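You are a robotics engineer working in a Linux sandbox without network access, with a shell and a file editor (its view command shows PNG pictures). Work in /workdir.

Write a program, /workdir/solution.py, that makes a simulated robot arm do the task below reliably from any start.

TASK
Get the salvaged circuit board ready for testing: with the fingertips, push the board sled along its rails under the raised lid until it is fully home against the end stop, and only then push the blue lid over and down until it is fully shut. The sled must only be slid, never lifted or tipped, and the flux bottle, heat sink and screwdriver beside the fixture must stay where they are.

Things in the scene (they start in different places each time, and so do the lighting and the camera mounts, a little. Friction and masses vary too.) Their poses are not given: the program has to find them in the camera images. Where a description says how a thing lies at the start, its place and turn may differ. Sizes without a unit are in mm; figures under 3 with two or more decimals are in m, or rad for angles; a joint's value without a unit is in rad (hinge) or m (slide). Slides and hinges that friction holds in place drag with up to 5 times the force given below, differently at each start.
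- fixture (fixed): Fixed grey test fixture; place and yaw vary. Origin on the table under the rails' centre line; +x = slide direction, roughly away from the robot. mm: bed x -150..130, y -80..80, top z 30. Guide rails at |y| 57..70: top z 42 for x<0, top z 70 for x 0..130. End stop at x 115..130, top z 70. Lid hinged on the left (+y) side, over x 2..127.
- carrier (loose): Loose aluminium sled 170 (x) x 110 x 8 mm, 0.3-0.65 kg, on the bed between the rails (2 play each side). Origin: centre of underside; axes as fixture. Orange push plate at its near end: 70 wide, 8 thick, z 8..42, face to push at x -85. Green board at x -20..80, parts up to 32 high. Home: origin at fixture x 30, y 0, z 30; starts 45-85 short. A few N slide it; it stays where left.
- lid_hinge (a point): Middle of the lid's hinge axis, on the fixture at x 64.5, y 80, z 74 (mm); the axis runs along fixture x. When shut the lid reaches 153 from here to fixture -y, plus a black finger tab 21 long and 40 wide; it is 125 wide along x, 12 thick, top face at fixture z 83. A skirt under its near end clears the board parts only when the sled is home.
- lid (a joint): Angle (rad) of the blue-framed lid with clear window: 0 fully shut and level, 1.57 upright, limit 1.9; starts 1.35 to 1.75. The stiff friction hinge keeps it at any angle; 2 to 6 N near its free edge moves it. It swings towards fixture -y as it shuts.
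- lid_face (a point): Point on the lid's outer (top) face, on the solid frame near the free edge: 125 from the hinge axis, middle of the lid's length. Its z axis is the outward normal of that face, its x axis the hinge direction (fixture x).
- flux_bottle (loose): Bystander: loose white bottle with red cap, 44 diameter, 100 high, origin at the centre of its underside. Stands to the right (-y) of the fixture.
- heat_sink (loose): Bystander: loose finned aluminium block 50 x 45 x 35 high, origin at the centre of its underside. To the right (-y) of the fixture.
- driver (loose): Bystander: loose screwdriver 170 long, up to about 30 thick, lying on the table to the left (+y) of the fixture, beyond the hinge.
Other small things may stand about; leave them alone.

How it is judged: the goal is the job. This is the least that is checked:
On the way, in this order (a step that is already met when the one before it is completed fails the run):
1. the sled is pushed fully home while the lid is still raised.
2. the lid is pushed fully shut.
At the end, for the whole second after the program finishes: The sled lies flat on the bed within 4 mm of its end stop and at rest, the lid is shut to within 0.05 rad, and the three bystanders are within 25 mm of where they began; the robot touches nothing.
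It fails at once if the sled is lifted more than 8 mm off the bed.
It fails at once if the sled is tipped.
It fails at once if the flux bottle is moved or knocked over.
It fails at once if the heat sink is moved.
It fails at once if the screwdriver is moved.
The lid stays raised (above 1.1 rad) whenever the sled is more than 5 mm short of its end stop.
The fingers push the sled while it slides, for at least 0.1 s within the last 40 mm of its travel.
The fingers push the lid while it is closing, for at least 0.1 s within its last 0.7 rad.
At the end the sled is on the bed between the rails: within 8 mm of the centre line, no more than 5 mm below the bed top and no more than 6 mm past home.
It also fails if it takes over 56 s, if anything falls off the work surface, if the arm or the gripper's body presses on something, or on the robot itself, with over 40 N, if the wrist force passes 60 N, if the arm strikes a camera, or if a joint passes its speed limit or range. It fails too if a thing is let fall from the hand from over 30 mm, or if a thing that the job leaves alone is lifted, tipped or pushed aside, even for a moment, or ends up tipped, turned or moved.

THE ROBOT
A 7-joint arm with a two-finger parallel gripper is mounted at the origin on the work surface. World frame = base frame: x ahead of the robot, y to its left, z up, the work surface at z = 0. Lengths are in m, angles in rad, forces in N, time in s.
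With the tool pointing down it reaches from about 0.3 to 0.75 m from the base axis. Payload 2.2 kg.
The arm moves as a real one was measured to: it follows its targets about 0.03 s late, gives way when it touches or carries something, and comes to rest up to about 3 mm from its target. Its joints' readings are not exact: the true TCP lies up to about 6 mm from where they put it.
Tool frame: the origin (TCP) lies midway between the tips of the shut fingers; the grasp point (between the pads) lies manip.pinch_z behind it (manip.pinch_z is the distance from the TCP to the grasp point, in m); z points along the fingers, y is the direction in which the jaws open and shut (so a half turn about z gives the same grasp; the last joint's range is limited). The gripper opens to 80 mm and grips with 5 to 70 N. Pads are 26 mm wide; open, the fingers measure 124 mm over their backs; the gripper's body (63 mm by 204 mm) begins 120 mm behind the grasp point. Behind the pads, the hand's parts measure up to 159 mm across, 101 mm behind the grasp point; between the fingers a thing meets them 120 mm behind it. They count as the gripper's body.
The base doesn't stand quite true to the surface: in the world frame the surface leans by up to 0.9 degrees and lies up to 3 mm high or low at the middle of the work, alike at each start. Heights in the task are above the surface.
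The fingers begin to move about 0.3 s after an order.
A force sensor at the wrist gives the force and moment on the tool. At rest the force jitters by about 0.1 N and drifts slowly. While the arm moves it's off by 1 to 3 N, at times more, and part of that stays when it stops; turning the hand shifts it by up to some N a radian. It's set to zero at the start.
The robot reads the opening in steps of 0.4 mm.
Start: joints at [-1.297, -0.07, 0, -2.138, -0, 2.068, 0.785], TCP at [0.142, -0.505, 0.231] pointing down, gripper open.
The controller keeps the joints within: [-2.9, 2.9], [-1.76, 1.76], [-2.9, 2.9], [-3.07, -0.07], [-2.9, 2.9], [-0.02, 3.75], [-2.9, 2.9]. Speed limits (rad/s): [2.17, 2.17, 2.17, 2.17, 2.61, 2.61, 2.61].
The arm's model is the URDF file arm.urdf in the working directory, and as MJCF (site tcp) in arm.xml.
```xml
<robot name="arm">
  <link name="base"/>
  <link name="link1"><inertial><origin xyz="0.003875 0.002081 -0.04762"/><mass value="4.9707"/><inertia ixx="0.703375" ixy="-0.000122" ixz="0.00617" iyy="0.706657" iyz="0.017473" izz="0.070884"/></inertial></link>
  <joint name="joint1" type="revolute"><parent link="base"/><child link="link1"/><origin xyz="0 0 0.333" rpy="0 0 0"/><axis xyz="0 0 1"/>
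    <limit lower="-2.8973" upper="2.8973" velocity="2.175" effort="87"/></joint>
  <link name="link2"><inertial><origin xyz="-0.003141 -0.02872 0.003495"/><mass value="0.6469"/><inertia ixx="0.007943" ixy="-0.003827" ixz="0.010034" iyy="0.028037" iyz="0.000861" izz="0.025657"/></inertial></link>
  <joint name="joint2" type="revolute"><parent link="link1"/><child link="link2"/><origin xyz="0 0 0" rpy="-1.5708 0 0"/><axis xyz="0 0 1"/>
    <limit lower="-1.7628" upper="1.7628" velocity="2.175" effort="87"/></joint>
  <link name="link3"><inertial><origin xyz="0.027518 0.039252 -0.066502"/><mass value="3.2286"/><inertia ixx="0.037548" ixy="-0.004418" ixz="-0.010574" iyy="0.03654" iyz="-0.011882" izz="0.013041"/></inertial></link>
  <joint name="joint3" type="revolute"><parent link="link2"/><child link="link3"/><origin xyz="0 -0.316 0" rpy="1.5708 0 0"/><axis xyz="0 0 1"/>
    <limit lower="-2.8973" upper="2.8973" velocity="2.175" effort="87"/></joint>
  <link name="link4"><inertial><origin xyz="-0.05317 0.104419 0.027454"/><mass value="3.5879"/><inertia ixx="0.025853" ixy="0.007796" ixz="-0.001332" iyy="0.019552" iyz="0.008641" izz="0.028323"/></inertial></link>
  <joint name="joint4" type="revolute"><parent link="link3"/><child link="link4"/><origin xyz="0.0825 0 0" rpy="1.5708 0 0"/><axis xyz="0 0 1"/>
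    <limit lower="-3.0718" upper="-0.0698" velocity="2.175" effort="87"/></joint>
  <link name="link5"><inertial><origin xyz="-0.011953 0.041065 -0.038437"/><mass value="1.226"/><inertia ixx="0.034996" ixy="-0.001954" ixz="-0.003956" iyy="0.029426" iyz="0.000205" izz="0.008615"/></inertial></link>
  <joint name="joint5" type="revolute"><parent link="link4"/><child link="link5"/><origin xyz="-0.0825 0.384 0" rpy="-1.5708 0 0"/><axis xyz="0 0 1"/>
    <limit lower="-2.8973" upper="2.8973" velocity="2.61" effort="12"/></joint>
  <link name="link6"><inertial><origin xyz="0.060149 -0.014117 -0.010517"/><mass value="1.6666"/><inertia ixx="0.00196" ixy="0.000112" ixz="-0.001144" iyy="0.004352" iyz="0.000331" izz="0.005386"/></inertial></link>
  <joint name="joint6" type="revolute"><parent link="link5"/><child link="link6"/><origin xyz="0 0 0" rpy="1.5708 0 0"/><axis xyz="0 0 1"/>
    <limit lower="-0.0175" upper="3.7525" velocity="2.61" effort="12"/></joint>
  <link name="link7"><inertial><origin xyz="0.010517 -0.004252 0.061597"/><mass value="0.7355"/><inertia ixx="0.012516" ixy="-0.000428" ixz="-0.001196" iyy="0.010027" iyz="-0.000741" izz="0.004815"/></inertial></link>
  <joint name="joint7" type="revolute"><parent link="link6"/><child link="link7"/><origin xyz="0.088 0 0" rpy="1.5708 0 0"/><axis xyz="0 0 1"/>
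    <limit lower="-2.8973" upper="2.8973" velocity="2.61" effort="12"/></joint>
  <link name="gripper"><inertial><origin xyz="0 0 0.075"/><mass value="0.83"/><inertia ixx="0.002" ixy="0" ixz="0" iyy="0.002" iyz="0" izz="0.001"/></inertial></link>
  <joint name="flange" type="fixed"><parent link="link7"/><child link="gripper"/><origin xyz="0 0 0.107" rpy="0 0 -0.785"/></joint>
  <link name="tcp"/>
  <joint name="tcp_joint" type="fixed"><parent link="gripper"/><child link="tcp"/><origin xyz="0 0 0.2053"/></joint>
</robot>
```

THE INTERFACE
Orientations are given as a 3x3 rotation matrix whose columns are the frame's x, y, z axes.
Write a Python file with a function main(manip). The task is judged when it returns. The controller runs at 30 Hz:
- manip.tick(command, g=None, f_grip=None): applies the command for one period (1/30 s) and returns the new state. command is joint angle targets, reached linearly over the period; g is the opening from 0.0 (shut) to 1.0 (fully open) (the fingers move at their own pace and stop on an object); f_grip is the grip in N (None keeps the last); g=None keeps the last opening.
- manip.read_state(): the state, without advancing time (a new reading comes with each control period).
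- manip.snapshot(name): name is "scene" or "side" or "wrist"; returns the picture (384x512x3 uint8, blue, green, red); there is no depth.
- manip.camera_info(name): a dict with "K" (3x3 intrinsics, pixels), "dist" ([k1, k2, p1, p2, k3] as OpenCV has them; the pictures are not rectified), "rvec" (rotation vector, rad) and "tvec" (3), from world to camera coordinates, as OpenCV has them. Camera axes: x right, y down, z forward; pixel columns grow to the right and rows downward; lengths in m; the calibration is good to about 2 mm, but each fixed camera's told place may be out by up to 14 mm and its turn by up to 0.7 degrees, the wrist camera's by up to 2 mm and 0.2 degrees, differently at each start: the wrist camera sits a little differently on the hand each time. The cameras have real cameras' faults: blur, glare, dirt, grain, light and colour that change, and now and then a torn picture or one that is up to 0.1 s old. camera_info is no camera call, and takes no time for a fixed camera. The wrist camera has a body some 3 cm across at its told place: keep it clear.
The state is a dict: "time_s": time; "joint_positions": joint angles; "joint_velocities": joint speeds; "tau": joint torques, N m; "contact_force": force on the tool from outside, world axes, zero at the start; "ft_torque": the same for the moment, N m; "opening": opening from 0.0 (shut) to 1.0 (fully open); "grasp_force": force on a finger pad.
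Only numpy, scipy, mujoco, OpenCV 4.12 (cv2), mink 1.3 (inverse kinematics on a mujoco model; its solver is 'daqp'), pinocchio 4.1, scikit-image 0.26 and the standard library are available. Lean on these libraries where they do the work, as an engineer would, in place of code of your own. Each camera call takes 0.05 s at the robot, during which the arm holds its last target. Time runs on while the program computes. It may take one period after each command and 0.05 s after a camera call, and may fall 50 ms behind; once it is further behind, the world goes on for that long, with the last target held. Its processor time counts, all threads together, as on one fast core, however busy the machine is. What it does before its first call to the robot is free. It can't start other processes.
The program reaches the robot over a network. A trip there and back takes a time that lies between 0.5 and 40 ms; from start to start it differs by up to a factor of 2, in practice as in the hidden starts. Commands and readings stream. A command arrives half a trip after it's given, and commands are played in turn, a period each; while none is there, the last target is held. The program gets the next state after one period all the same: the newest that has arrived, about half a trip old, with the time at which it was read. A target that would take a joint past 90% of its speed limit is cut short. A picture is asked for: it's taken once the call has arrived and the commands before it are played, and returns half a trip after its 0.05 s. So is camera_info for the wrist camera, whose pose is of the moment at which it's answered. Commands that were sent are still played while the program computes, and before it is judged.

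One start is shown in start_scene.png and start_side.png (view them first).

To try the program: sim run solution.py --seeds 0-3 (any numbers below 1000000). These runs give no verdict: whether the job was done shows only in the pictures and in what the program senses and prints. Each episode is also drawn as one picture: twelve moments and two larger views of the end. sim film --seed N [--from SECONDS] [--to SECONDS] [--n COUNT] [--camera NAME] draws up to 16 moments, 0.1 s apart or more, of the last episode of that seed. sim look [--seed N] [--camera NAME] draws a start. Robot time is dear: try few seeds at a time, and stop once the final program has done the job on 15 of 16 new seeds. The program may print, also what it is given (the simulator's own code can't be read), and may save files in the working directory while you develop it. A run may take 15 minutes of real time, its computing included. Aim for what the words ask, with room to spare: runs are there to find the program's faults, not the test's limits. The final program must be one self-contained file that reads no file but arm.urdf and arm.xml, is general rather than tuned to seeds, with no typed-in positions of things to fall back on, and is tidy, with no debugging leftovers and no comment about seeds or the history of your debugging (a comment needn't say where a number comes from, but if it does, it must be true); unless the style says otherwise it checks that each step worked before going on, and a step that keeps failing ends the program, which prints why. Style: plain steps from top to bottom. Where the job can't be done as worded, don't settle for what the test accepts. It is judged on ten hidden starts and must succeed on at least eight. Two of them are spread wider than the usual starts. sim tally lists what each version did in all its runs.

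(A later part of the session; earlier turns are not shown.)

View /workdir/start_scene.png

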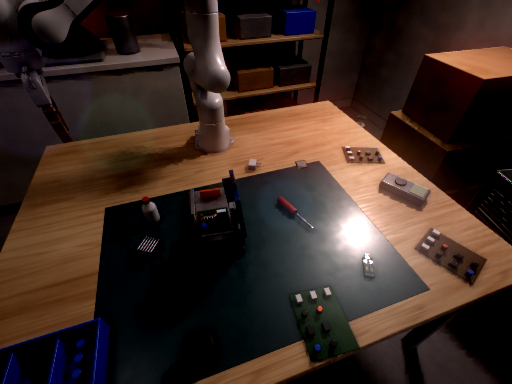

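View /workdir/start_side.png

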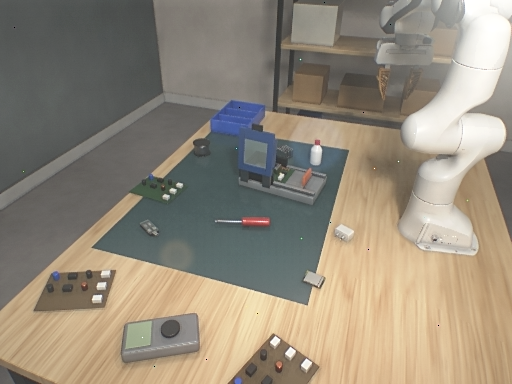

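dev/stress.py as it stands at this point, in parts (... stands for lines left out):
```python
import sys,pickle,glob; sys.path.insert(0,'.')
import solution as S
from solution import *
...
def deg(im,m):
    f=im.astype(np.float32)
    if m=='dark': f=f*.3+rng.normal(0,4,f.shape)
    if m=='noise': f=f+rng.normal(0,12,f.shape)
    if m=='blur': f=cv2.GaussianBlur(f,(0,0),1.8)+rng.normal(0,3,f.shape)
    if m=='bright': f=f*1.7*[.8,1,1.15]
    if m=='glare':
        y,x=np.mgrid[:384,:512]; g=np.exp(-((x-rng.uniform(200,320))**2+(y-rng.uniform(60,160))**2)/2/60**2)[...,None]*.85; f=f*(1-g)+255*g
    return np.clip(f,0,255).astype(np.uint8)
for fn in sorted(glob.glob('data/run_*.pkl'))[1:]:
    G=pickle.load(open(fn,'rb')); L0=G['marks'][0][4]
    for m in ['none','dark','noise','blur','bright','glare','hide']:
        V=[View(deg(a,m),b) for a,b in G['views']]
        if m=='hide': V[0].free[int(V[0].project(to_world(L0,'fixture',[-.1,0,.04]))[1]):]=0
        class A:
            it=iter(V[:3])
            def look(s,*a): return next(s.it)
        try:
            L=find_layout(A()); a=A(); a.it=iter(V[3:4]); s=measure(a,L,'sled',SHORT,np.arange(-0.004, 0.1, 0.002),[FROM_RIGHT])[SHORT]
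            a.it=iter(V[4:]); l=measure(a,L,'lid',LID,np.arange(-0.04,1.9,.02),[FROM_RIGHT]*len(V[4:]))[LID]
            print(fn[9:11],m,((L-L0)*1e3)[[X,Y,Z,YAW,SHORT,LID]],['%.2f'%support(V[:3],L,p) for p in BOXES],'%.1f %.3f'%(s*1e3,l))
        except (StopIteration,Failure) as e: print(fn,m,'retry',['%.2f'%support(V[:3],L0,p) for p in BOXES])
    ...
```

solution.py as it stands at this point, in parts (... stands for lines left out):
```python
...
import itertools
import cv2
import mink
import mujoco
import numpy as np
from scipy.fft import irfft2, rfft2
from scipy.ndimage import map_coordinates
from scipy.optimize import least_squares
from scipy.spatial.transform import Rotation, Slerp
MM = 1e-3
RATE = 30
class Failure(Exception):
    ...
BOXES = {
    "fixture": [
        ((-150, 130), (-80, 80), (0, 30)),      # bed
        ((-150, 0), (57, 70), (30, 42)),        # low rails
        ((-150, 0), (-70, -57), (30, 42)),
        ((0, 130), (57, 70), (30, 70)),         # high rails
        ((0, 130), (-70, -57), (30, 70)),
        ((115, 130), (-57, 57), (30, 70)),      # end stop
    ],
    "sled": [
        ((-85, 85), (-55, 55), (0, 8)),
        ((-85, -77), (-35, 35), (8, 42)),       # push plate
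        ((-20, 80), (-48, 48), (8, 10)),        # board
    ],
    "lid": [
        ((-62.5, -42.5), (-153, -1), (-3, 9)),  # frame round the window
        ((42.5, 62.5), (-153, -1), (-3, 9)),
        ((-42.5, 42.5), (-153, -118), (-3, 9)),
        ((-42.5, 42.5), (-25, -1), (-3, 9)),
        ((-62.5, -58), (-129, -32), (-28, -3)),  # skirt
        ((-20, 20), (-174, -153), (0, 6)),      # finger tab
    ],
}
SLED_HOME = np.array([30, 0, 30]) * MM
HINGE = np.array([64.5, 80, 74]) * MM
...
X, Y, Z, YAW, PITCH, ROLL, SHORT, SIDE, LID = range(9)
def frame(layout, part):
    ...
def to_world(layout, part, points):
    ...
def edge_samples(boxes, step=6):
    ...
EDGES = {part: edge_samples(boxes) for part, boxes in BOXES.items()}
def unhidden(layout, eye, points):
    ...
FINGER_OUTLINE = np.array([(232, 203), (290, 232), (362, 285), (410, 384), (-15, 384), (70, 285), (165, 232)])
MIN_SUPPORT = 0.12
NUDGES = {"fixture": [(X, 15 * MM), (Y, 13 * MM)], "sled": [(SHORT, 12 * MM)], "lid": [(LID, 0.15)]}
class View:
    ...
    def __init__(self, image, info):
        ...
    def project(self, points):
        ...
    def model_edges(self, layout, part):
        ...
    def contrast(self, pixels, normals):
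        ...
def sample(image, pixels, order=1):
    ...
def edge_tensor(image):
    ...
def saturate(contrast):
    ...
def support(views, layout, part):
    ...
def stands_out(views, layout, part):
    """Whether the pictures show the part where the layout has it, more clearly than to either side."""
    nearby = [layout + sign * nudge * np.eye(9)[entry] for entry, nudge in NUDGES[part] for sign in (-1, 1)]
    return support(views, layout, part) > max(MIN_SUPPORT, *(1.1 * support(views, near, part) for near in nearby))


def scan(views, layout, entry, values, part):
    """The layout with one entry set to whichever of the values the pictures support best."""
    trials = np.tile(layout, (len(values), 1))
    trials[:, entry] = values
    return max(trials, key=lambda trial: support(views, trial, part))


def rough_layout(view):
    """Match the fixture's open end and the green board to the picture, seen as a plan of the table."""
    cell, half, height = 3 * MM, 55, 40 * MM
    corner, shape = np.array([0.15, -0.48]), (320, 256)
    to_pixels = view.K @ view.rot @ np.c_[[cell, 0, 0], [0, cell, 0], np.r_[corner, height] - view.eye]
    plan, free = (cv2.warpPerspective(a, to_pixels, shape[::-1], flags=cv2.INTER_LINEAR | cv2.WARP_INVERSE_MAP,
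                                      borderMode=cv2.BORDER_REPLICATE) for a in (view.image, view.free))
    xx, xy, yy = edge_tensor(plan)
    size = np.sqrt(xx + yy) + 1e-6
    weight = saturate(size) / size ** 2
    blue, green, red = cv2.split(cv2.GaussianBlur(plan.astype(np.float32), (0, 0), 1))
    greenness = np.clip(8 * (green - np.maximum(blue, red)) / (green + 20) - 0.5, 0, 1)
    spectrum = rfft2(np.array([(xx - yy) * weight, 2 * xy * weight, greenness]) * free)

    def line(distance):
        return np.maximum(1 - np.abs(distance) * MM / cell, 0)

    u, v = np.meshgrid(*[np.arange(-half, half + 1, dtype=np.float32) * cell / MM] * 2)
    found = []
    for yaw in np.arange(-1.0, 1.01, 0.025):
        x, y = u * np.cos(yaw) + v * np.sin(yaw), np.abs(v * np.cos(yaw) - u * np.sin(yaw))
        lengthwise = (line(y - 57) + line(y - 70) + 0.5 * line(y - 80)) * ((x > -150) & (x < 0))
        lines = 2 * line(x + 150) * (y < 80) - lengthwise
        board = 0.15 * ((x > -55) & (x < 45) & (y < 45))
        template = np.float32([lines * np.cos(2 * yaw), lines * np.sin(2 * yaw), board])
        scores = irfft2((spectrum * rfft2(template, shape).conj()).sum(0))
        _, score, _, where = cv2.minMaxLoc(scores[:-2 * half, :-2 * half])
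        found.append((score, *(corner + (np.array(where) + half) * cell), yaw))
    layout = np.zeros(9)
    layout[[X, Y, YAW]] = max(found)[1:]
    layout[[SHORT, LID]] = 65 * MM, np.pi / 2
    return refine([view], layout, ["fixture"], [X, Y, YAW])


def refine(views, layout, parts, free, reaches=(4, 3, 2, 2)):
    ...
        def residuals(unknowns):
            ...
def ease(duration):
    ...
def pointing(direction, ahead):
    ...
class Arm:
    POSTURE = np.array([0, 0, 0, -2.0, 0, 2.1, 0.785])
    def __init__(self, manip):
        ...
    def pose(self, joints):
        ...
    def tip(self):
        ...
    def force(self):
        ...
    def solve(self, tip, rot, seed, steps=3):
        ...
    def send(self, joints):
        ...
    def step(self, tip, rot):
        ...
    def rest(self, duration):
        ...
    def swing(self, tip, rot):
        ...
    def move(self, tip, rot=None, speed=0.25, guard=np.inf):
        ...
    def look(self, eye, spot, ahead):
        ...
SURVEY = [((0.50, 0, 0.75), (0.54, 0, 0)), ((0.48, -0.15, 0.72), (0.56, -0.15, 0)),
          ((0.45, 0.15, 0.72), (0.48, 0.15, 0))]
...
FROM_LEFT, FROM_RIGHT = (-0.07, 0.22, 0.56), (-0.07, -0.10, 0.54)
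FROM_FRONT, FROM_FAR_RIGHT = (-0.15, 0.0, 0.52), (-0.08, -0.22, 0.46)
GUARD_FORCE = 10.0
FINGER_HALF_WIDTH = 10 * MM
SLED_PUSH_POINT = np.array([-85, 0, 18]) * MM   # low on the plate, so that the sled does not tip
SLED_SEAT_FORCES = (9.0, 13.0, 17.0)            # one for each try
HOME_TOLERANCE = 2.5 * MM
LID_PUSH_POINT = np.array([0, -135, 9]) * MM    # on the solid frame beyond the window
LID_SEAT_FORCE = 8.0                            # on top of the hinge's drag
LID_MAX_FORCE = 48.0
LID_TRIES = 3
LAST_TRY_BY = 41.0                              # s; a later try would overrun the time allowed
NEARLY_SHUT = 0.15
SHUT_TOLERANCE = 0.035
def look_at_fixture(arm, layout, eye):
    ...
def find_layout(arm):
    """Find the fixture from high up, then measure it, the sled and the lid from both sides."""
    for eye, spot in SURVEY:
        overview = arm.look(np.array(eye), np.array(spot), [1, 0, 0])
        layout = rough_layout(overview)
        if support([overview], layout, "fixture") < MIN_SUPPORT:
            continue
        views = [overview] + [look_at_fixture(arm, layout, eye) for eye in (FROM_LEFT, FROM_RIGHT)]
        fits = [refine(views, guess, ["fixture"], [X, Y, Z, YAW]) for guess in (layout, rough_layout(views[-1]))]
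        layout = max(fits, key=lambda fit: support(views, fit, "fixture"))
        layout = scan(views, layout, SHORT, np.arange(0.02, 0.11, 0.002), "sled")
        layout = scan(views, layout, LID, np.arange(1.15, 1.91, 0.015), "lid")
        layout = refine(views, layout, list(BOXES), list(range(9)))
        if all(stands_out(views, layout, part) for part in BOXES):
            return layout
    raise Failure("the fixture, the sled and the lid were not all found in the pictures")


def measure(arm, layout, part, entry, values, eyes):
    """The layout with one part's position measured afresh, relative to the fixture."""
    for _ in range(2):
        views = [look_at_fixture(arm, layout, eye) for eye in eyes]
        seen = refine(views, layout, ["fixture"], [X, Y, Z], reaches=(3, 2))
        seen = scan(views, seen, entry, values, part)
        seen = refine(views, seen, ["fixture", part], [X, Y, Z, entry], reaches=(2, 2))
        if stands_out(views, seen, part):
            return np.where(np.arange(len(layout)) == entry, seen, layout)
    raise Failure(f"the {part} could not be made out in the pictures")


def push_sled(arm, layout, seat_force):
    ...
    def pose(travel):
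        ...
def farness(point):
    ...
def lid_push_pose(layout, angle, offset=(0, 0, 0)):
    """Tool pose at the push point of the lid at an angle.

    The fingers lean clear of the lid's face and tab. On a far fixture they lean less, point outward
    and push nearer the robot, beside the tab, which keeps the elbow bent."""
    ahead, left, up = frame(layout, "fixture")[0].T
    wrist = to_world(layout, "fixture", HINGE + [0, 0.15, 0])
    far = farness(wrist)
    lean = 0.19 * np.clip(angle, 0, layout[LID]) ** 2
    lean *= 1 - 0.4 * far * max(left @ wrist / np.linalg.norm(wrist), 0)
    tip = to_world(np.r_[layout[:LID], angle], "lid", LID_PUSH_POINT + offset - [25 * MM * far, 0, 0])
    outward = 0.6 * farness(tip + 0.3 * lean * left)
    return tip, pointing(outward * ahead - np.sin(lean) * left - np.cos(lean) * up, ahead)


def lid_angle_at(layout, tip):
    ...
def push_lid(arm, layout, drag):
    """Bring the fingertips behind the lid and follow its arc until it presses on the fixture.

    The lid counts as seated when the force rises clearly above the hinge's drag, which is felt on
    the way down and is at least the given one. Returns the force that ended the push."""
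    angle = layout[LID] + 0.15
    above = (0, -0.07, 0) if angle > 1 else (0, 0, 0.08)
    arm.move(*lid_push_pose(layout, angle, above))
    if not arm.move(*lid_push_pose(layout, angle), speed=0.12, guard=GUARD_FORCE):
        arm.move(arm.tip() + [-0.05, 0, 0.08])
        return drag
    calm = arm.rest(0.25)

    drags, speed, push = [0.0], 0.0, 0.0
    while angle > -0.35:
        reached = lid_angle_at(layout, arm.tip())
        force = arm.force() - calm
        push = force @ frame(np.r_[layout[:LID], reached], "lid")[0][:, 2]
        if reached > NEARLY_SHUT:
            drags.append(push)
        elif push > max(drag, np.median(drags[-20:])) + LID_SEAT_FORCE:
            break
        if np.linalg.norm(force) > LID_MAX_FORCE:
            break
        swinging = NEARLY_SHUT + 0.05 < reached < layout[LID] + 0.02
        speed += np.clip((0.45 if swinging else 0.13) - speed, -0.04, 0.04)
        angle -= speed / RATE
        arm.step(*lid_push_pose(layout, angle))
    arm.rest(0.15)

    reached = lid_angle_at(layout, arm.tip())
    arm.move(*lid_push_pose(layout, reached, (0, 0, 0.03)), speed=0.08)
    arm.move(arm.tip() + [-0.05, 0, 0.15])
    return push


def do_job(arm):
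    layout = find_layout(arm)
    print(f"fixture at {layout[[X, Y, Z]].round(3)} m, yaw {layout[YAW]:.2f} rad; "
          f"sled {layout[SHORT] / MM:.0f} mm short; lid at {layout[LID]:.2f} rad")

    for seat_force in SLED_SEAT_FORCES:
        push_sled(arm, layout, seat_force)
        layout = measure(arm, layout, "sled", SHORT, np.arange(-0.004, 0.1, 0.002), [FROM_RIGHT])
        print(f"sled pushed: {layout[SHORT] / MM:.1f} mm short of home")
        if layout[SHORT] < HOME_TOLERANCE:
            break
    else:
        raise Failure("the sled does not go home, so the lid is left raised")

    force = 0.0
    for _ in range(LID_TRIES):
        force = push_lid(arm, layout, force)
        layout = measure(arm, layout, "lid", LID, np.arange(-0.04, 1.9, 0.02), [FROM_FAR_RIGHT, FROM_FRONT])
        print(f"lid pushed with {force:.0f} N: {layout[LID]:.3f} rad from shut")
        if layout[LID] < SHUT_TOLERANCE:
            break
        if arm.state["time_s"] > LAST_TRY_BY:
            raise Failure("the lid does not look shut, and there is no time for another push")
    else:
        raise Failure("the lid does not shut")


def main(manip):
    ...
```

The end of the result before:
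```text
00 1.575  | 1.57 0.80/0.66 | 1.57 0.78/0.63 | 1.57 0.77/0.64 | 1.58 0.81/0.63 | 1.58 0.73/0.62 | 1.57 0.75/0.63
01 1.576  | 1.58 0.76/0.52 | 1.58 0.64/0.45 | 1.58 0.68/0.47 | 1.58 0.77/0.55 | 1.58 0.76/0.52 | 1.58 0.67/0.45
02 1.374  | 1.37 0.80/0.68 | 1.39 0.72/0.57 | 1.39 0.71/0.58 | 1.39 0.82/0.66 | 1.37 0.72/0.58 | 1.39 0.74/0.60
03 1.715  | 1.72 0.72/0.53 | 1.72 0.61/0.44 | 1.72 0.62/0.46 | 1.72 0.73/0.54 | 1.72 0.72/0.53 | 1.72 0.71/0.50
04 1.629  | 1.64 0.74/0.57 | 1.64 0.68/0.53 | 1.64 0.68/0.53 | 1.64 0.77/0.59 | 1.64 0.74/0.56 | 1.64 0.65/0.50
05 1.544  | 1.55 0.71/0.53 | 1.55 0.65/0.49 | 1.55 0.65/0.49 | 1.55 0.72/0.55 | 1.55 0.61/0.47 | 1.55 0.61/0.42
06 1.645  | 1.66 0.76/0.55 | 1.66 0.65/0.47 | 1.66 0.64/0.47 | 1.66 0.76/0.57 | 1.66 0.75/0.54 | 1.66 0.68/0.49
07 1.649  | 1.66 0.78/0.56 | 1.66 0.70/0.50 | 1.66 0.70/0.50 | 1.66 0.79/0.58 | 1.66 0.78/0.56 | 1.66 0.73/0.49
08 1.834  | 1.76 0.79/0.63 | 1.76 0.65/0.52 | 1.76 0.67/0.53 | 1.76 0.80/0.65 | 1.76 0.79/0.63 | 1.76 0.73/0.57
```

```bash
cd /workdir; python - <<'E'
v=open('solution.py').read()
def rep(a,b):
    global v
    assert v.count(a)==1,a
    v=v.replace(a,b)
a=v.index("def scan("); b=v.index("def rough_layout")
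v=v[:a]+'''def varied(layout, entry, value):
    """A copy of the layout with one entry changed."""
    layout = layout.copy()
    layout[entry] = value
    return layout


def rough_sled(views, layout):
    """The layout with the sled where its edges show best."""
    trials = [varied(layout, SHORT, short) for short in np.arange(-4, 110, 2) * MM]
    return max(trials, key=lambda trial: support(views, trial, "sled"))


def rough_lid(views, layout):
    """The layout with the lid at the angle whose silhouette agrees best with the blue in the pictures.

    Edges alone can confuse the lid's two faces."""
    trials = [varied(layout, LID, angle) for angle in np.arange(-0.04, 1.91, 0.02)]
    corners = np.array([list(itertools.product(*box)) for box in BOXES["lid"][:-1]]) * MM   # the tab is black
    scores = np.zeros(len(trials))
    for view in views:
        masks = np.zeros((len(trials), *view.free.shape), np.uint8)
        for mask, trial in zip(masks, trials):
            for box in view.project(to_world(trial, "lid", corners)):
                cv2.fillConvexPoly(mask, cv2.convexHull(np.int32(8 * box)), 1, shift=3)
        swept = (masks.max(0) & view.free) > 0
        blue, green, _ = cv2.GaussianBlur(view.image.astype(np.float32), (0, 0), 1)[swept].T
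        if swept.any():
            blueness = (blue - green) / (blue + green + 30)
            scores += [cv2.matchTemplate(blueness, np.float32(mask[swept]), cv2.TM_CCOEFF_NORMED).item()
                       if mask[swept].any() else 0 for mask in masks]
    return trials[scores.argmax()]


'''+v[b:]
rep('''        layout = scan(views, layout, SHORT, np.arange(0.02, 0.11, 0.002), "sled")
        layout = scan(views, layout, LID, np.arange(1.15, 1.91, 0.015), "lid")
''','''        layout = rough_sled(views, rough_lid(views, layout))
''')
rep('''def measure(arm, layout, part, entry, values, eyes):
    """The layout with one part's position measured afresh, relative to the fixture."""
''','''def measure(arm, layout, part, eyes):
    """The layout with the sled's or the lid's position measured afresh, relative to the fixture."""
    entry, rough = {"sled": (SHORT, rough_sled), "lid": (LID, rough_lid)}[part]
''')
rep('''        seen = scan(views, seen, entry, values, part)
        seen = refine(views, seen, ["fixture", part], [X, Y, Z, entry], reaches=(2, 2))
''','''        seen = refine(views, rough(views, seen), ["fixture", part], [X, Y, Z, entry], reaches=(3, 2, 2))
''')
rep("np.where(np.arange(len(layout)) == entry, seen, layout)","varied(layout, entry, seen[entry])")
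rep('SHORT, np.arange(-0.004, 0.1, 0.002), ','')
rep('LID, np.arange(-0.04, 1.9, 0.02), ','')
rep("np.r_[layout[:LID], angle]","varied(layout, LID, angle)")
rep("np.r_[layout[:LID], reached]","varied(layout, LID, reached)")
rep("layout + sign * nudge * np.eye(9)[entry] for entry, nudge in NUDGES[part] for sign in (-1, 1)]","varied(layout, entry, layout[entry] + sign * nudge)\n              for entry, nudge in NUDGES[part] for sign in (-1, 1)]")
open('solution.py','w').write(v)
E
sed -i "s/SHORT,np.arange(-0.004, 0.1, 0.002),//; s/LID,np.arange(-0.04,1.9,.02),//; s/sorted(glob.glob('data\/run_\*.pkl'))\[1:\]/['data\/run_0%d.pkl'%i for i in (0,2,3,4,5,6,8)]/" dev/stress.py; time OMP_NUM_THREADS=1 python dev/stress.py | grep -v -e hide -e wrong
cat > dev/t2.py <<'E'
import sys,pickle,time; sys.path.insert(0,'.')
from solution import *
for n in (4,5,6,7,8):
  G=pickle.load(open('data/run_0%d.pkl'%n,'rb')); V=[View(*a) for a in G['views']]
  class A:
    it=iter(V[:3])
    def look(s,*a): return next(s.it)
  t=time.time(); L=find_layout(A()); t=time.time()-t
  for vs in [V[-2:]]+([V[-4:-2]] if n==7 else []):
    s=refine(vs,L,['fixture'],[X,Y,Z]); t1=time.time(); s=rough_lid(vs,s)
    print(n,round(t,2),round(time.time()-t1,2),L[[PITCH,ROLL,LID]].round(4),s[LID].round(3),[refine(vs,s,['fixture','lid'],f)[[ROLL,LID]].round(4) for f in ([X,Y,Z,LID],[X,Y,Z,ROLL,PITCH,YAW,LID])])
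E
OMP_NUM_THREADS=1 python dev/t2.py
```

```text
Still running in the background as job /tmp/bash_jobs.1000/49e3db153ae1 (pid 2278).
```

```bash
cd /workdir; J=/tmp/bash_jobs.1000/49e3db153ae1; cat $J/stdout $J/stderr; cat $J/rc; ps aux | grep -e python | head; grep -n "def rough_lid" -A22 solution.py
```

```text
00 none [-0.1 -0.  -0.   0.3 -0.1 -0.2] ['0.57', '0.62', '0.41'] -0.3 0.026
00 dark [-0.2  0.  -0.6  0.8 -0.3  3.2] ['0.35', '0.40', '0.25'] -0.4 0.031
00 noise [-0.1  0.  -0.5  1.6 -0.1  2.4] ['0.38', '0.42', '0.27'] -0.5 0.026
00 blur [-0.1 -0.1 -0.6  2.3 -0.4  1. ] ['0.39', '0.39', '0.31'] -1.0 0.025
data/run_00.pkl bright retry ['0.37', '0.41', '0.34']
00 glare [-0.  -0.1 -0.2  0.5  0.1  0.1] ['0.47', '0.48', '0.35'] -0.4 0.026
02 none [-0.   0.   0.  -0.  -0.   0.1] ['0.58', '0.69', '0.44'] 0.6 0.024
02 dark [-0.1  0.3 -0.8  0.7 -0.2  2.4] ['0.31', '0.40', '0.20'] 0.2 0.023
02 noise [-0.1  0.2 -0.7  0.4 -0.2  2.6] ['0.34', '0.43', '0.22'] 0.4 0.025
02 blur [-0.3  0.4  0.5  1.8 -0.1  2.3] ['0.37', '0.45', '0.28'] 0.4 0.049
02 bright [-0.  -0.1 -0.   0.5  0.1  1.4] ['0.59', '0.68', '0.46'] 0.7 0.028
02 glare [-0.1  0.  -0.5 -0.3  0.   3.1] ['0.43', '0.54', '0.27'] 0.8 0.074
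03 none [ 0.  0. -0. -0. -0. -0.] ['0.49', '0.58', '0.40'] 0.9 0.028
03 dark [ 0.   0.1 -0.4  0.2 -0.   1.2] ['0.26', '0.35', '0.20'] 1.0 0.033
03 noise [ 0.   0.1 -0.3  0.6 -0.   1.7] ['0.28', '0.37', '0.22'] 0.9 0.056
03 blur [ 0.  -0.2 -1.2  3.1  0.3  3.6] ['0.35', '0.39', '0.30'] 0.4 0.046
03 bright [ 0.  -0.   0.1  0.   0.  -0.4] ['0.52', '0.59', '0.43'] 0.8 0.028
03 glare [-0.  -0.  -0.1 -0.2 -0.  -0.8] ['0.37', '0.43', '0.31'] 1.0 0.077
04 none [-0.   0.   0.   0.  -0.   0.1] ['0.49', '0.58', '0.33'] -0.4 0.015
04 dark [-0.1  0.1 -0.7 -0.8 -0.1  4.5] ['0.31', '0.38', '0.18'] -0.6 0.019
04 noise [-0.1  0.1 -0.6  0.  -0.1  3.9] ['0.33', '0.40', '0.20'] -0.6 0.018
04 blur [-0.2 -0.3 -0.7  1.6 -0.1  5.5] ['0.39', '0.40', '0.26'] -0.4 0.023
04 bright [ 0.1 -0.1 -0.2  0.6 -0.1  2.5] ['0.43', '0.49', '0.34'] -0.5 0.019
04 glare [-0.   0.1 -0.5 -0.1  0.   2.8] ['0.39', '0.45', '0.22'] -0.5 0.019
05 none [ 0.  -0.  -0.   0.1 -0.   0.3] ['0.49', '0.61', '0.37'] 0.8 0.015
05 dark [-0.1  0.1 -0.7  0.4 -0.1  5.6] ['0.29', '0.36', '0.20'] 0.8 0.035
05 noise [-0.1  0.1 -0.5  0.5 -0.1  5. ] ['0.31', '0.40', '0.21'] 0.6 0.021
05 blur [-0.  -0.4 -0.8  0.  -0.   7.6] ['0.36', '0.40', '0.28'] 0.7 0.046
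05 bright [ 0.  -0.   0.1  0.2  0.   0.2] ['0.50', '0.59', '0.38'] 0.9 0.021
05 glare [ 0.1  0.1 -0.7  1.4  0.1  2.2] ['0.33', '0.37', '0.30'] 0.9 0.070
06 none [-0.  -0.  -0.  -0.1  0.  -0. ] ['0.55', '0.65', '0.40'] -0.2 0.012
06 dark [-0.1 -0.  -0.2  0.6  0.   7.1] ['0.30', '0.40', '0.17'] -0.3 0.018
06 noise [-0.  -0.   0.   0.6  0.1  5.3] ['0.33', '0.43', '0.19'] -0.4 0.015
06 blur [-0.2 -0.4 -1.2  4.2 -0.1 12.4] ['0.39', '0.43', '0.26'] -0.5 0.012
06 bright [ 0.  -0.2  0.2  1.   0.2  1.3] ['0.55', '0.63', '0.42'] -0.3 0.012
06 glare [ 0.1  0.1 -0.4 -0.3  0.2  1. ] ['0.43', '0.52', '0.28'] -0.2 0.012
08 none [ -0.4   0.2   0.3   2.7  -0.5 -77. ] ['0.51', '0.57', '0.40'] -0.2 0.020
08 dark [ -0.5   0.5  -0.5   2.8  -0.6 -71.1] ['0.25', '0.29', '0.13'] -0.2 0.024
08 noise [ -0.5   0.5  -0.1   3.   -0.5 -74.8] ['0.28', '0.31', '0.16'] -0.4 0.025
08 blur [ -0.7   0.5   0.1   3.1  -0.6 -75.2] ['0.31', '0.31', '0.22'] -0.1 0.078
08 bright [ -0.5   0.1   0.6   3.6  -0.4 -75.9] ['0.51', '0.53', '0.43'] 0.0 0.021
data/run_08.pkl glare retry ['0.35', '0.34', '0.09']

real	79m59.772s
user	78m23.238s
sys	1m17.210s
agent     2319  0.0  0.0   4320  2656 ?        S    10:03   0:00 grep -e python
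189:def rough_lid(views, layout):
190-    """The layout with the lid at the angle whose silhouette agrees best with the blue in the pictures.
191-
192-    Edges alone can confuse the lid's two faces."""
193-    trials = [varied(layout, LID, angle) for angle in np.arange(-0.04, 1.91, 0.02)]
194-    corners = np.array([list(itertools.product(*box)) for box in BOXES["lid"][:-1]]) * MM   # the tab is black
195-    scores = np.zeros(len(trials))
196-    for view in views:
197-        masks = np.zeros((len(trials), *view.free.shape), np.uint8)
198-        for mask, trial in zip(masks, trials):
199-            for box in view.project(to_world(trial, "lid", corners)):
200-                cv2.fillConvexPoly(mask, cv2.convexHull(np.int32(8 * box)), 1, shift=3)
201-        swept = (masks.max(0) & view.free) > 0
202-        blue, green, _ = cv2.GaussianBlur(view.image.astype(np.float32), (0, 0), 1)[swept].T
203-        if swept.any():
204-            blueness = (blue - green) / (blue + green + 30)
205-            scores += [cv2.matchTemplate(blueness, np.float32(mask[swept]), cv2.TM_CCOEFF_NORMED).item()
206-                       if mask[swept].any() else 0 for mask in masks]
207-    return trials[scores.argmax()]
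208-
209-
210-def rough_layout(view):
211-    """Match the fixture's open end and the green board to the picture, seen as a plan of the table."""
cat: /tmp/bash_jobs.1000/49e3db153ae1/rc: No such file or directory
```

```bash
cd /workdir; kill -- -$(cat /tmp/bash_jobs.1000/49e3db153ae1/pid); python - <<'E'
v=open('solution.py').read()
a=v.index("def rough_lid("); b=v.index("def rough_layout")
v=v[:a]+'''def blue_agreement(view, trials):
    """For each layout, the correlation of the lid's silhouette with the blue in the picture."""
    corners = np.array([list(itertools.product(*box)) for box in BOXES["lid"][:-1]]) * MM   # the tab is black
    masks = np.zeros((len(trials), *view.free.shape), np.uint8)
    for mask, trial in zip(masks, trials):
        for box in view.project(to_world(trial, "lid", corners)):
            cv2.fillConvexPoly(mask, cv2.convexHull(np.int32(8 * box)), 1, shift=3)
    swept = (masks.max(0) & view.free) > 0
    if not swept.any():
        return np.zeros(len(trials))
    blue, green, _ = cv2.GaussianBlur(view.image.astype(np.float32), (0, 0), 1)[swept].T
    blueness = (blue - green) / (blue + green + 30)
    masks = masks[:, swept].astype(np.float32)
    return masks @ (blueness - blueness.mean()) / (len(blueness) * blueness.std() * masks.std(1) + 1e-6)


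def rough_lid(views, layout):
    """The layout with the lid where its colour and edges show best; edges alone can confuse its two faces."""
    trials = [varied(layout, LID, angle) for angle in np.arange(-0.04, 1.91, 0.02)]
    colour = np.mean([blue_agreement(view, trials) for view in views], axis=0)
    likely = np.argsort(colour)[-15:]
    return trials[max(likely, key=lambda i: colour[i] + 2 * support(views, trials[i], "lid"))]


'''+v[b:]
open('solution.py','w').write(v)
E
sed -i "s/except (StopIteration,Failure) as e: print(fn,m,'retry',/except (StopIteration,Failure) as e: print(fn,m,'retry',__import__('traceback').extract_tb(e.__traceback__)[1].name,[bool(stands_out(V[:3],L0,p)) for p in BOXES],/" dev/stress.py
OMP_NUM_THREADS=1 timeout 120 python dev/t2.py; time OMP_NUM_THREADS=1 timeout 600 python dev/stress.py | grep -v -e hide -e wrong
```

```text
4 2.42 0.14 [-8.1000e-03 -1.2000e-03  1.6291e+00] 0.02 [array([-0.0012,  0.0151]), array([-0.0015,  0.0147])]
5 2.94 0.19 [-0.0094 -0.0057  1.5444] 0.02 [array([-0.0057,  0.0122]), array([0.0005, 0.0146])]
6 2.63 0.14 [-0.0102 -0.009   1.6452] 0.0 [array([-0.009 ,  0.0124]), array([-0.0036,  0.0125])]
7 2.69 0.45 [-0.0086 -0.0047  1.6489] 0.02 [array([-0.0047,  0.0129]), array([-0.0029,  0.0122])]
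7 2.69 0.18 [-0.0086 -0.0047  1.6489] 0.06 [array([-0.0047,  0.0537]), array([-0.0021,  0.0533])]
8 2.68 0.25 [-1.0700e-02 -6.0000e-04  1.7568e+00] 0.02 [array([-0.0006,  0.0189]), array([-0.0047,  0.0114])]
00 none [-0.1 -0.  -0.   0.3 -0.1 -0.2] ['0.57', '0.62', '0.41'] -0.3 0.027
00 dark [-0.2  0.  -0.6  0.8 -0.3  3.2] ['0.35', '0.40', '0.25'] -0.4 0.031
00 noise [-0.1  0.  -0.5  1.6 -0.1  2.4] ['0.38', '0.42', '0.27'] -0.5 0.025
00 blur [-0.1 -0.1 -0.6  2.3 -0.4  1. ] ['0.39', '0.39', '0.31'] -1.0 0.025
data/run_00.pkl bright retry find_layout [True, True, True] ['0.37', '0.41', '0.34']
00 glare [-0.  -0.1 -0.2  0.5  0.1  0.1] ['0.47', '0.48', '0.35'] -0.4 0.027
02 none [-0.   0.   0.  -0.  -0.   0.1] ['0.58', '0.69', '0.44'] 0.6 0.022
02 dark [-0.1  0.3 -0.8  0.7 -0.2  2.4] ['0.31', '0.40', '0.20'] 0.2 0.023
02 noise [-0.1  0.2 -0.7  0.4 -0.2  2.6] ['0.34', '0.43', '0.22'] 0.4 0.025
02 blur [-0.3  0.4  0.5  1.8 -0.1  2.3] ['0.37', '0.45', '0.28'] 0.4 0.049
02 bright [-0.  -0.1 -0.   0.5  0.1  1.4] ['0.59', '0.68', '0.46'] 0.7 0.024
02 glare [-0.1  0.  -0.5 -0.3  0.   3.1] ['0.43', '0.54', '0.27'] 0.8 0.019
03 none [ 0.  0. -0. -0. -0. -0.] ['0.49', '0.58', '0.40'] 0.9 0.019
03 dark [ 0.   0.1 -0.4  0.2 -0.   1.2] ['0.26', '0.35', '0.20'] 1.0 0.024
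03 noise [ 0.   0.1 -0.3  0.6 -0.   1.7] ['0.28', '0.37', '0.22'] 0.9 0.026
03 blur [ 0.  -0.2 -1.2  3.1  0.3  3.6] ['0.35', '0.39', '0.30'] 0.4 0.034
03 bright [ 0.  -0.   0.1  0.   0.  -0.4] ['0.52', '0.59', '0.43'] 0.8 0.018
03 glare [-0.  -0.  -0.1 -0.2 -0.  -0.8] ['0.37', '0.43', '0.31'] 1.0 0.008
04 none [-0.   0.   0.   0.  -0.   0.1] ['0.49', '0.58', '0.33'] -0.4 0.015
04 dark [-0.1  0.1 -0.7 -0.8 -0.1  4.5] ['0.31', '0.38', '0.18'] -0.6 0.019
04 noise [-0.1  0.1 -0.6  0.  -0.1  3.9] ['0.33', '0.40', '0.20'] -0.6 0.019
04 blur [-0.2 -0.3 -0.7  1.6 -0.1  5.5] ['0.39', '0.40', '0.26'] -0.4 0.018
04 bright [ 0.1 -0.1 -0.2  0.6 -0.1  2.5] ['0.43', '0.49', '0.34'] -0.5 0.019
04 glare [-0.   0.1 -0.5 -0.1  0.   2.8] ['0.39', '0.45', '0.22'] -0.5 0.016
05 none [ 0.  -0.  -0.   0.1 -0.   0.3] ['0.49', '0.61', '0.37'] 0.8 0.014
05 dark [-0.1  0.1 -0.7  0.4 -0.1  5.6] ['0.29', '0.36', '0.20'] 0.8 0.022
05 noise [-0.1  0.1 -0.5  0.5 -0.1  5. ] ['0.31', '0.40', '0.21'] 0.6 0.020
05 blur [-0.  -0.4 -0.8  0.  -0.   7.6] ['0.36', '0.40', '0.28'] 0.7 0.035
05 bright [ 0.  -0.   0.1  0.2  0.   0.2] ['0.50', '0.59', '0.38'] 0.9 0.019
05 glare [ 0.1  0.1 -0.7  1.4  0.1  2.2] ['0.33', '0.37', '0.30'] 0.9 0.017
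06 none [-0.  -0.  -0.  -0.1  0.  -0. ] ['0.55', '0.65', '0.40'] -0.2 0.011
06 dark [-0.1 -0.  -0.2  0.6  0.   7.1] ['0.30', '0.40', '0.17'] -0.3 0.015
06 noise [-0.  -0.   0.   0.6  0.1  5.3] ['0.33', '0.43', '0.19'] -0.4 0.015
06 blur [-0.2 -0.4 -1.2  4.2 -0.1 12.4] ['0.39', '0.43', '0.26'] -0.5 0.012
06 bright [ 0.  -0.2  0.2  1.   0.2  1.3] ['0.55', '0.63', '0.42'] -0.3 0.010
06 glare [ 0.1  0.1 -0.4 -0.3  0.2  1. ] ['0.43', '0.52', '0.28'] -0.2 0.009
08 none [ -0.4   0.2   0.3   2.7  -0.5 -77. ] ['0.51', '0.57', '0.40'] -0.2 0.019
08 dark [ -0.5   0.5  -0.5   2.8  -0.6 -71.1] ['0.25', '0.29', '0.13'] -0.2 0.022
08 noise [ -0.5   0.5  -0.1   3.   -0.5 -74.8] ['0.28', '0.31', '0.16'] -0.4 0.022
08 blur [ -0.7   0.5   0.1   3.1  -0.6 -75.2] ['0.31', '0.31', '0.22'] -0.1 0.021
08 bright [ -0.5   0.1   0.6   3.6  -0.4 -75.9] ['0.51', '0.53', '0.43'] 0.0 0.020
data/run_08.pkl glare retry find_layout [True, True, False] ['0.35', '0.34', '0.09']

real	2m37.720s
user	2m29.863s
sys	0m8.764s
```

```bash
cd /workdir; sed -i 's/\[X, Y, Z, entry\], reaches/[X, Y, Z, ROLL, entry], reaches/' solution.py; awk 'length>120{print FILENAME": "FNR}' solution.py; timeout 1800 sim run solution.py --seeds 200-207 | grep -v -e printed -e drawn
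```

```text
seed 200: ran (33.36 s, 3.43 s of it while the program computed)
  peaks (forces smoothed over 0.04 s; joint_speed as a share of its limit): {'wrist_N': 14.89, 'joint_speed': 0.46}
    fixture at [ 0.599 -0.06   0.005] m, yaw -0.19 rad; sled 62 mm short; lid at 1.38 rad
    sled pushed: 0.6 mm short of home
    lid pushed with 13 N: 0.012 rad from shut
    done: the sled is home and the lid is shut
seed 201: ran (34.34 s, 4.02 s of it while the program computed)
  peaks (forces smoothed over 0.04 s; joint_speed as a share of its limit): {'wrist_N': 10.95, 'joint_speed': 0.49}
    fixture at [ 0.558 -0.01   0.004] m, yaw 0.05 rad; sled 58 mm short; lid at 1.72 rad
    sled pushed: 0.0 mm short of home
    lid pushed with 9 N: 0.011 rad from shut
    done: the sled is home and the lid is shut
seed 202: ran (33.8 s, 3.47 s of it while the program computed)
  peaks (forces smoothed over 0.04 s; joint_speed as a share of its limit): {'wrist_N': 14.88, 'joint_speed': 0.46}
    fixture at [ 0.578 -0.071  0.005] m, yaw 0.11 rad; sled 73 mm short; lid at 1.44 rad
    sled pushed: 0.2 mm short of home
    lid pushed with 14 N: 0.011 rad from shut
    done: the sled is home and the lid is shut
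seed 203: ran (34.37 s, 3.52 s of it while the program computed)
  peaks (forces smoothed over 0.04 s; joint_speed as a share of its limit): {'wrist_N': 16.46, 'joint_speed': 0.46}
    fixture at [ 0.537 -0.082  0.004] m, yaw -0.16 rad; sled 72 mm short; lid at 1.64 rad
    sled pushed: 0.1 mm short of home
    lid pushed with 15 N: 0.008 rad from shut
    done: the sled is home and the lid is shut
seed 204: ran (35.92 s, 3.82 s of it while the program computed)
  peaks (forces smoothed over 0.04 s; joint_speed as a share of its limit): {'wrist_N': 15.72, 'joint_speed': 0.61}
    fixture at [0.558 0.1   0.003] m, yaw -0.16 rad; sled 85 mm short; lid at 1.75 rad
    sled pushed: -0.1 mm short of home
    lid pushed with 14 N: 0.009 rad from shut
    done: the sled is home and the lid is shut
seed 205: ran (32.57 s, 2.43 s of it while the program computed)
  peaks (forces smoothed over 0.04 s; joint_speed as a share of its limit): {'wrist_N': 15.94, 'joint_speed': 0.46}
    fixture at [ 0.557 -0.19   0.008] m, yaw -0.19 rad; sled 68 mm short; lid at 1.50 rad
    sled pushed: 0.2 mm short of home
    lid pushed with 14 N: 0.010 rad from shut
    done: the sled is home and the lid is shut
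seed 206: ran (33.04 s, 2.6 s of it while the program computed)
  peaks (forces smoothed over 0.04 s; joint_speed as a share of its limit): {'wrist_N': 13.28, 'joint_speed': 0.49}
    fixture at [0.578 0.005 0.004] m, yaw -0.10 rad; sled 49 mm short; lid at 1.61 rad
    sled pushed: -0.2 mm short of home
    lid pushed with 11 N: 0.011 rad from shut
    done: the sled is home and the lid is shut
seed 207: ran (33.09 s, 2.88 s of it while the program computed)
  peaks (forces smoothed over 0.04 s; joint_speed as a share of its limit): {'wrist_N': 11.91, 'joint_speed': 0.46}
    fixture at [ 0.576 -0.04   0.006] m, yaw 0.05 rad; sled 52 mm short; lid at 1.62 rad
    sled pushed: -0.7 mm short of home
    lid pushed with 11 N: 0.010 rad from shut
    done: the sled is home and the lid is shut
8 run
```

```bash
cd /workdir; timeout 1800 sim run solution.py --seeds 208-215 | grep -v -e printed -e drawn; sim tally | tail -15; python -c "
import cv2,numpy as np,glob
ims=[]
for i in range(200,216):
    a=cv2.imread(glob.glob('pics/film_*_%d.png'%i)[0]); ims.append(np.hstack([np.vstack([a[40:190,60:240],a[490:640,960:1140]]),cv2.resize(a[675:975,150:550],(300,300))[:,:]]))
cv2.imwrite('pics/v.png',np.vstack([np.hstack(ims[i:i+4]) for i in range(0,16,4)]))"; sim film --seed 204 --from 12 --to 30 --n 16 --camera side; cp $(ls -t pics/part* | head -1) pics/v1.png
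```

View /workdir/pics/v.png

View /workdir/pics/v1.png

```text
seed 208: ran (32.57 s, 2.72 s of it while the program computed)
  peaks (forces smoothed over 0.04 s; joint_speed as a share of its limit): {'wrist_N': 12.85, 'joint_speed': 0.46}
    fixture at [0.5   0.029 0.005] m, yaw 0.03 rad; sled 48 mm short; lid at 1.47 rad
    sled pushed: -0.1 mm short of home
    lid pushed with 10 N: 0.008 rad from shut
    done: the sled is home and the lid is shut
seed 209: ran (34.48 s, 3.2 s of it while the program computed)
  peaks (forces smoothed over 0.04 s; joint_speed as a share of its limit): {'wrist_N': 15.88, 'joint_speed': 0.46}
    fixture at [0.593 0.058 0.006] m, yaw -0.29 rad; sled 80 mm short; lid at 1.40 rad
    sled pushed: 0.7 mm short of home
    lid pushed with 15 N: 0.010 rad from shut
    done: the sled is home and the lid is shut
seed 210: ran (34.74 s, 3.07 s of it while the program computed)
  peaks (forces smoothed over 0.04 s; joint_speed as a share of its limit): {'wrist_N': 12.69, 'joint_speed': 0.49}
    fixture at [0.519 0.089 0.004] m, yaw 0.07 rad; sled 84 mm short; lid at 1.68 rad
    sled pushed: -0.1 mm short of home
    lid pushed with 11 N: 0.006 rad from shut
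    done: the sled is home and the lid is shut
seed 211: ran (33.24 s, 2.61 s of it while the program computed)
  peaks (forces smoothed over 0.04 s; joint_speed as a share of its limit): {'wrist_N': 15.77, 'joint_speed': 0.46}
    fixture at [ 0.592 -0.134  0.006] m, yaw 0.08 rad; sled 72 mm short; lid at 1.39 rad
    sled pushed: 0.4 mm short of home
    lid pushed with 14 N: 0.012 rad from shut
    done: the sled is home and the lid is shut
seed 212: ran (33.87 s, 2.48 s of it while the program computed)
  peaks (forces smoothed over 0.04 s; joint_speed as a share of its limit): {'wrist_N': 15.89, 'joint_speed': 0.46}
    fixture at [ 0.5   -0.15   0.005] m, yaw 0.17 rad; sled 78 mm short; lid at 1.45 rad
    sled pushed: 0.5 mm short of home
    lid pushed with 14 N: 0.021 rad from shut
    done: the sled is home and the lid is shut
seed 213: ran (33.24 s, 3.23 s of it while the program computed)
  peaks (forces smoothed over 0.04 s; joint_speed as a share of its limit): {'wrist_N': 12.85, 'joint_speed': 0.46}
    fixture at [ 0.613 -0.022  0.006] m, yaw -0.06 rad; sled 69 mm short; lid at 1.46 rad
    sled pushed: 0.6 mm short of home
    lid pushed with 11 N: 0.012 rad from shut
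    done: the sled is home and the lid is shut
seed 214: ran (34.58 s, 3.18 s of it while the program computed)
  peaks (forces smoothed over 0.04 s; joint_speed as a share of its limit): {'wrist_N': 12.79, 'joint_speed': 0.47}
    fixture at [ 0.619 -0.128  0.006] m, yaw 0.24 rad; sled 67 mm short; lid at 1.54 rad
    sled pushed: 0.5 mm short of home
    lid pushed with 10 N: 0.016 rad from shut
    done: the sled is home and the lid is shut
seed 215: ran (34.42 s, 2.27 s of it while the program computed)
  peaks (forces smoothed over 0.04 s; joint_speed as a share of its limit): {'wrist_N': 15.3, 'joint_speed': 0.51}
    fixture at [ 0.559 -0.205  0.006] m, yaw 0.21 rad; sled 64 mm short; lid at 1.71 rad
    sled pushed: 0.4 mm short of home
    lid pushed with 13 N: 0.015 rad from shut
    done: the sled is home and the lid is shut
8 run
version 1, dev/probe.py: 1 runs, on seeds 0; peak wrist force 1 N, highest fall 0 mm, largest shift of a thing to be left alone 0 mm
version 2, dev/probe.py: 4 runs, on seeds 4-6,12; peak wrist force 2 N, highest fall 0 mm, largest shift of a thing to be left alone 0 mm
version 3, dev/dbg.py: 1 runs, on seeds 0; peak wrist force 17 N, highest fall 0 mm, largest shift of a thing to be left alone 0 mm
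version 4, dev/dbg.py: 3 runs, on seeds 1,5,12; peak wrist force 19 N, highest fall 0 mm, largest shift of a thing to be left alone 0 mm
version 5, dev/dbg.py: 3 runs, on seeds 6,14,17; peak wrist force 16 N, highest fall 0 mm, largest shift of a thing to be left alone 0 mm
version 6, dev/fault.py: 1 runs, on seeds 3; peak wrist force 16 N, highest fall 0 mm, largest shift of a thing to be left alone 0 mm
version 7, solution.py: 8 runs, on seeds 100-107; peak wrist force 16 N, highest fall 0 mm, largest shift of a thing to be left alone 0 mm
version 8, dev/dbg.py: 1 runs, on seeds 102; peak wrist force 16 N, highest fall 0 mm, largest shift of a thing to be left alone 0 mm
version 9, solution.py as it stands: 16 runs, on seeds 200-215; peak wrist force 16 N, highest fall 0 mm, largest shift of a thing to be left alone 0 mm
picture: /workdir/pics/part_1_204.png
```

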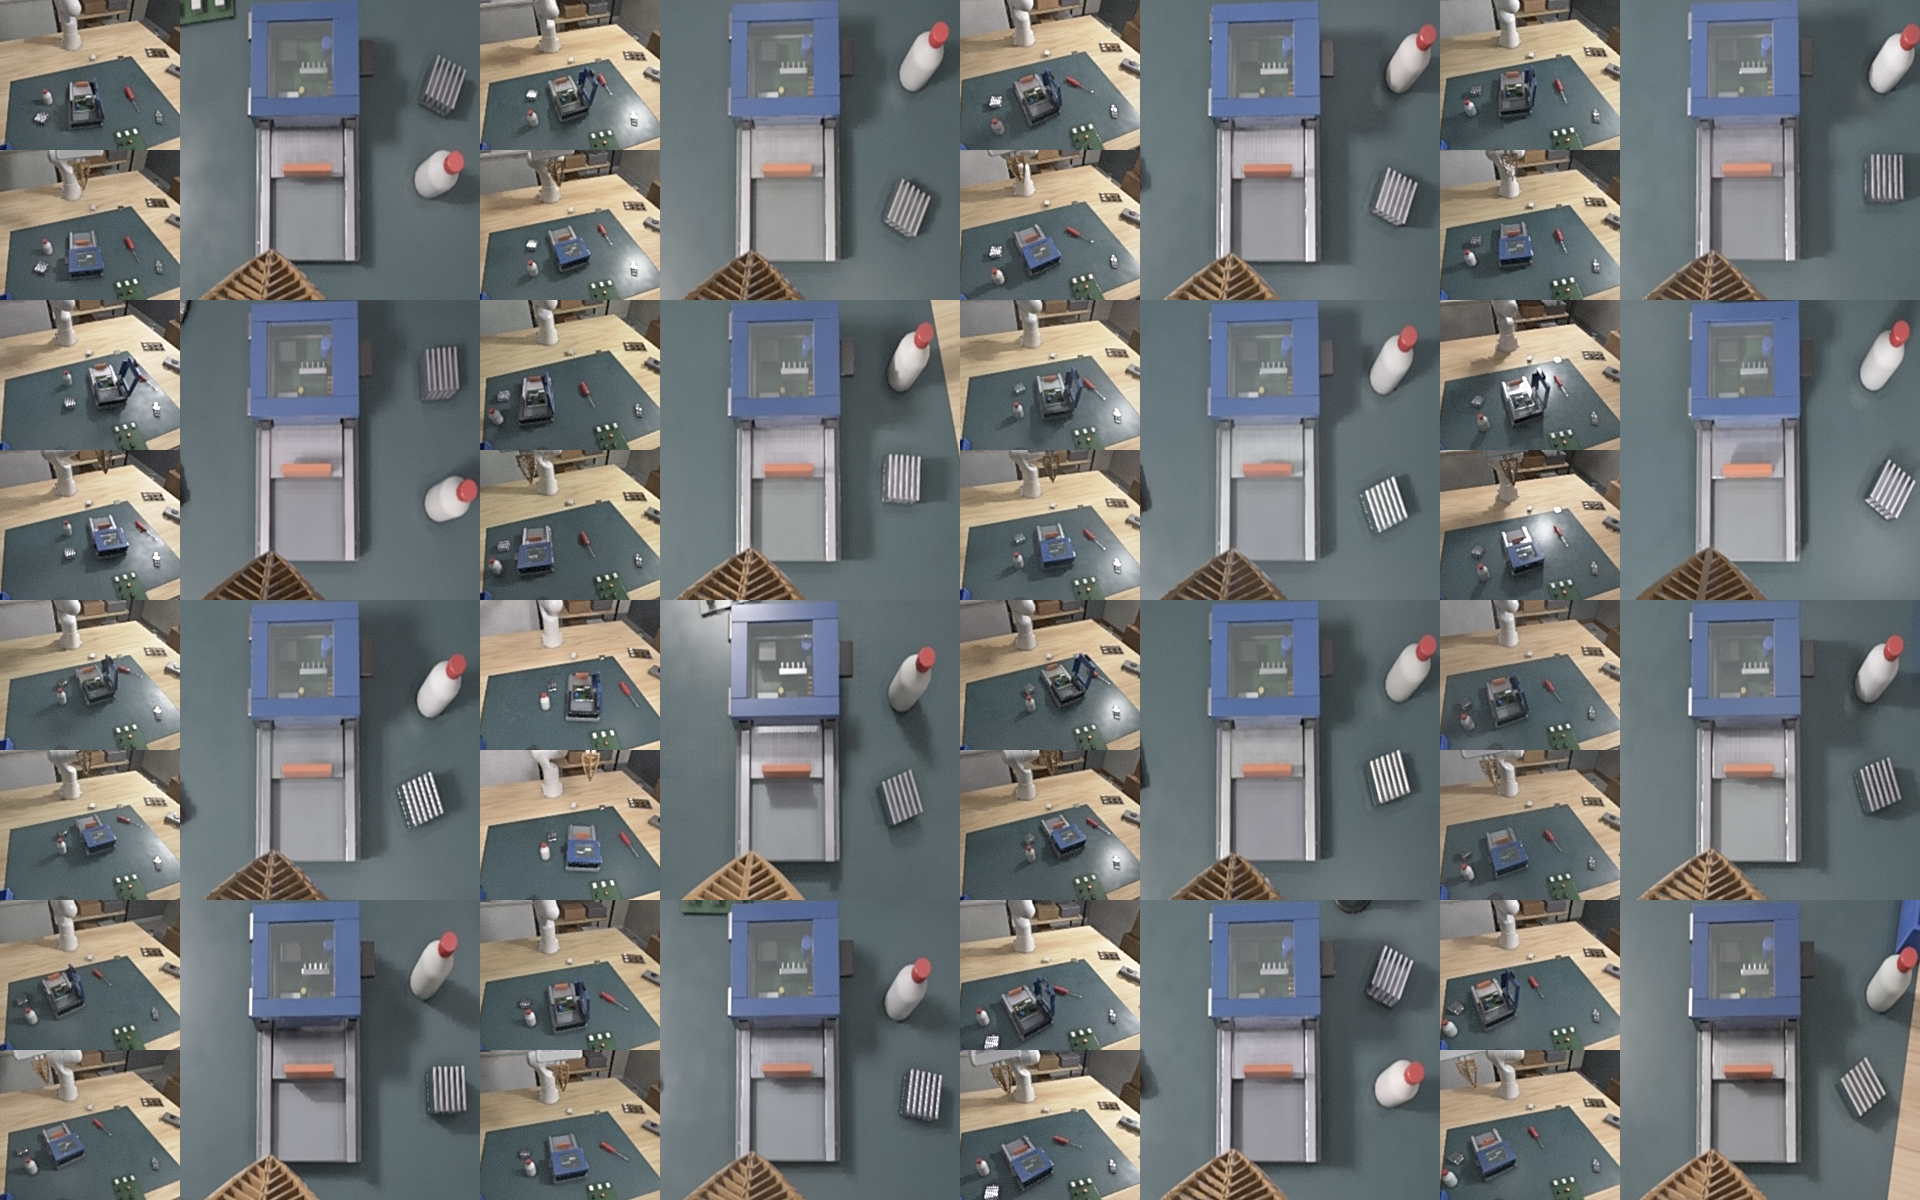

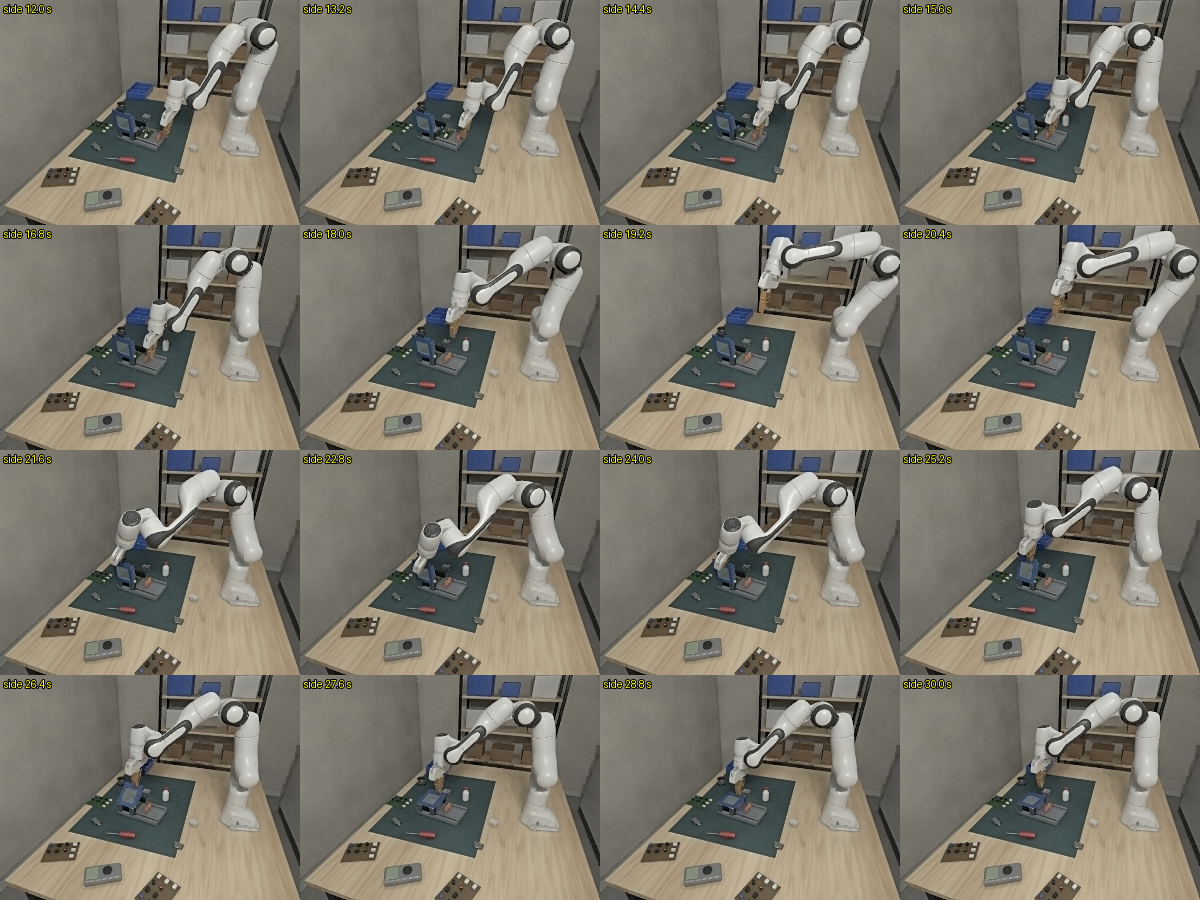

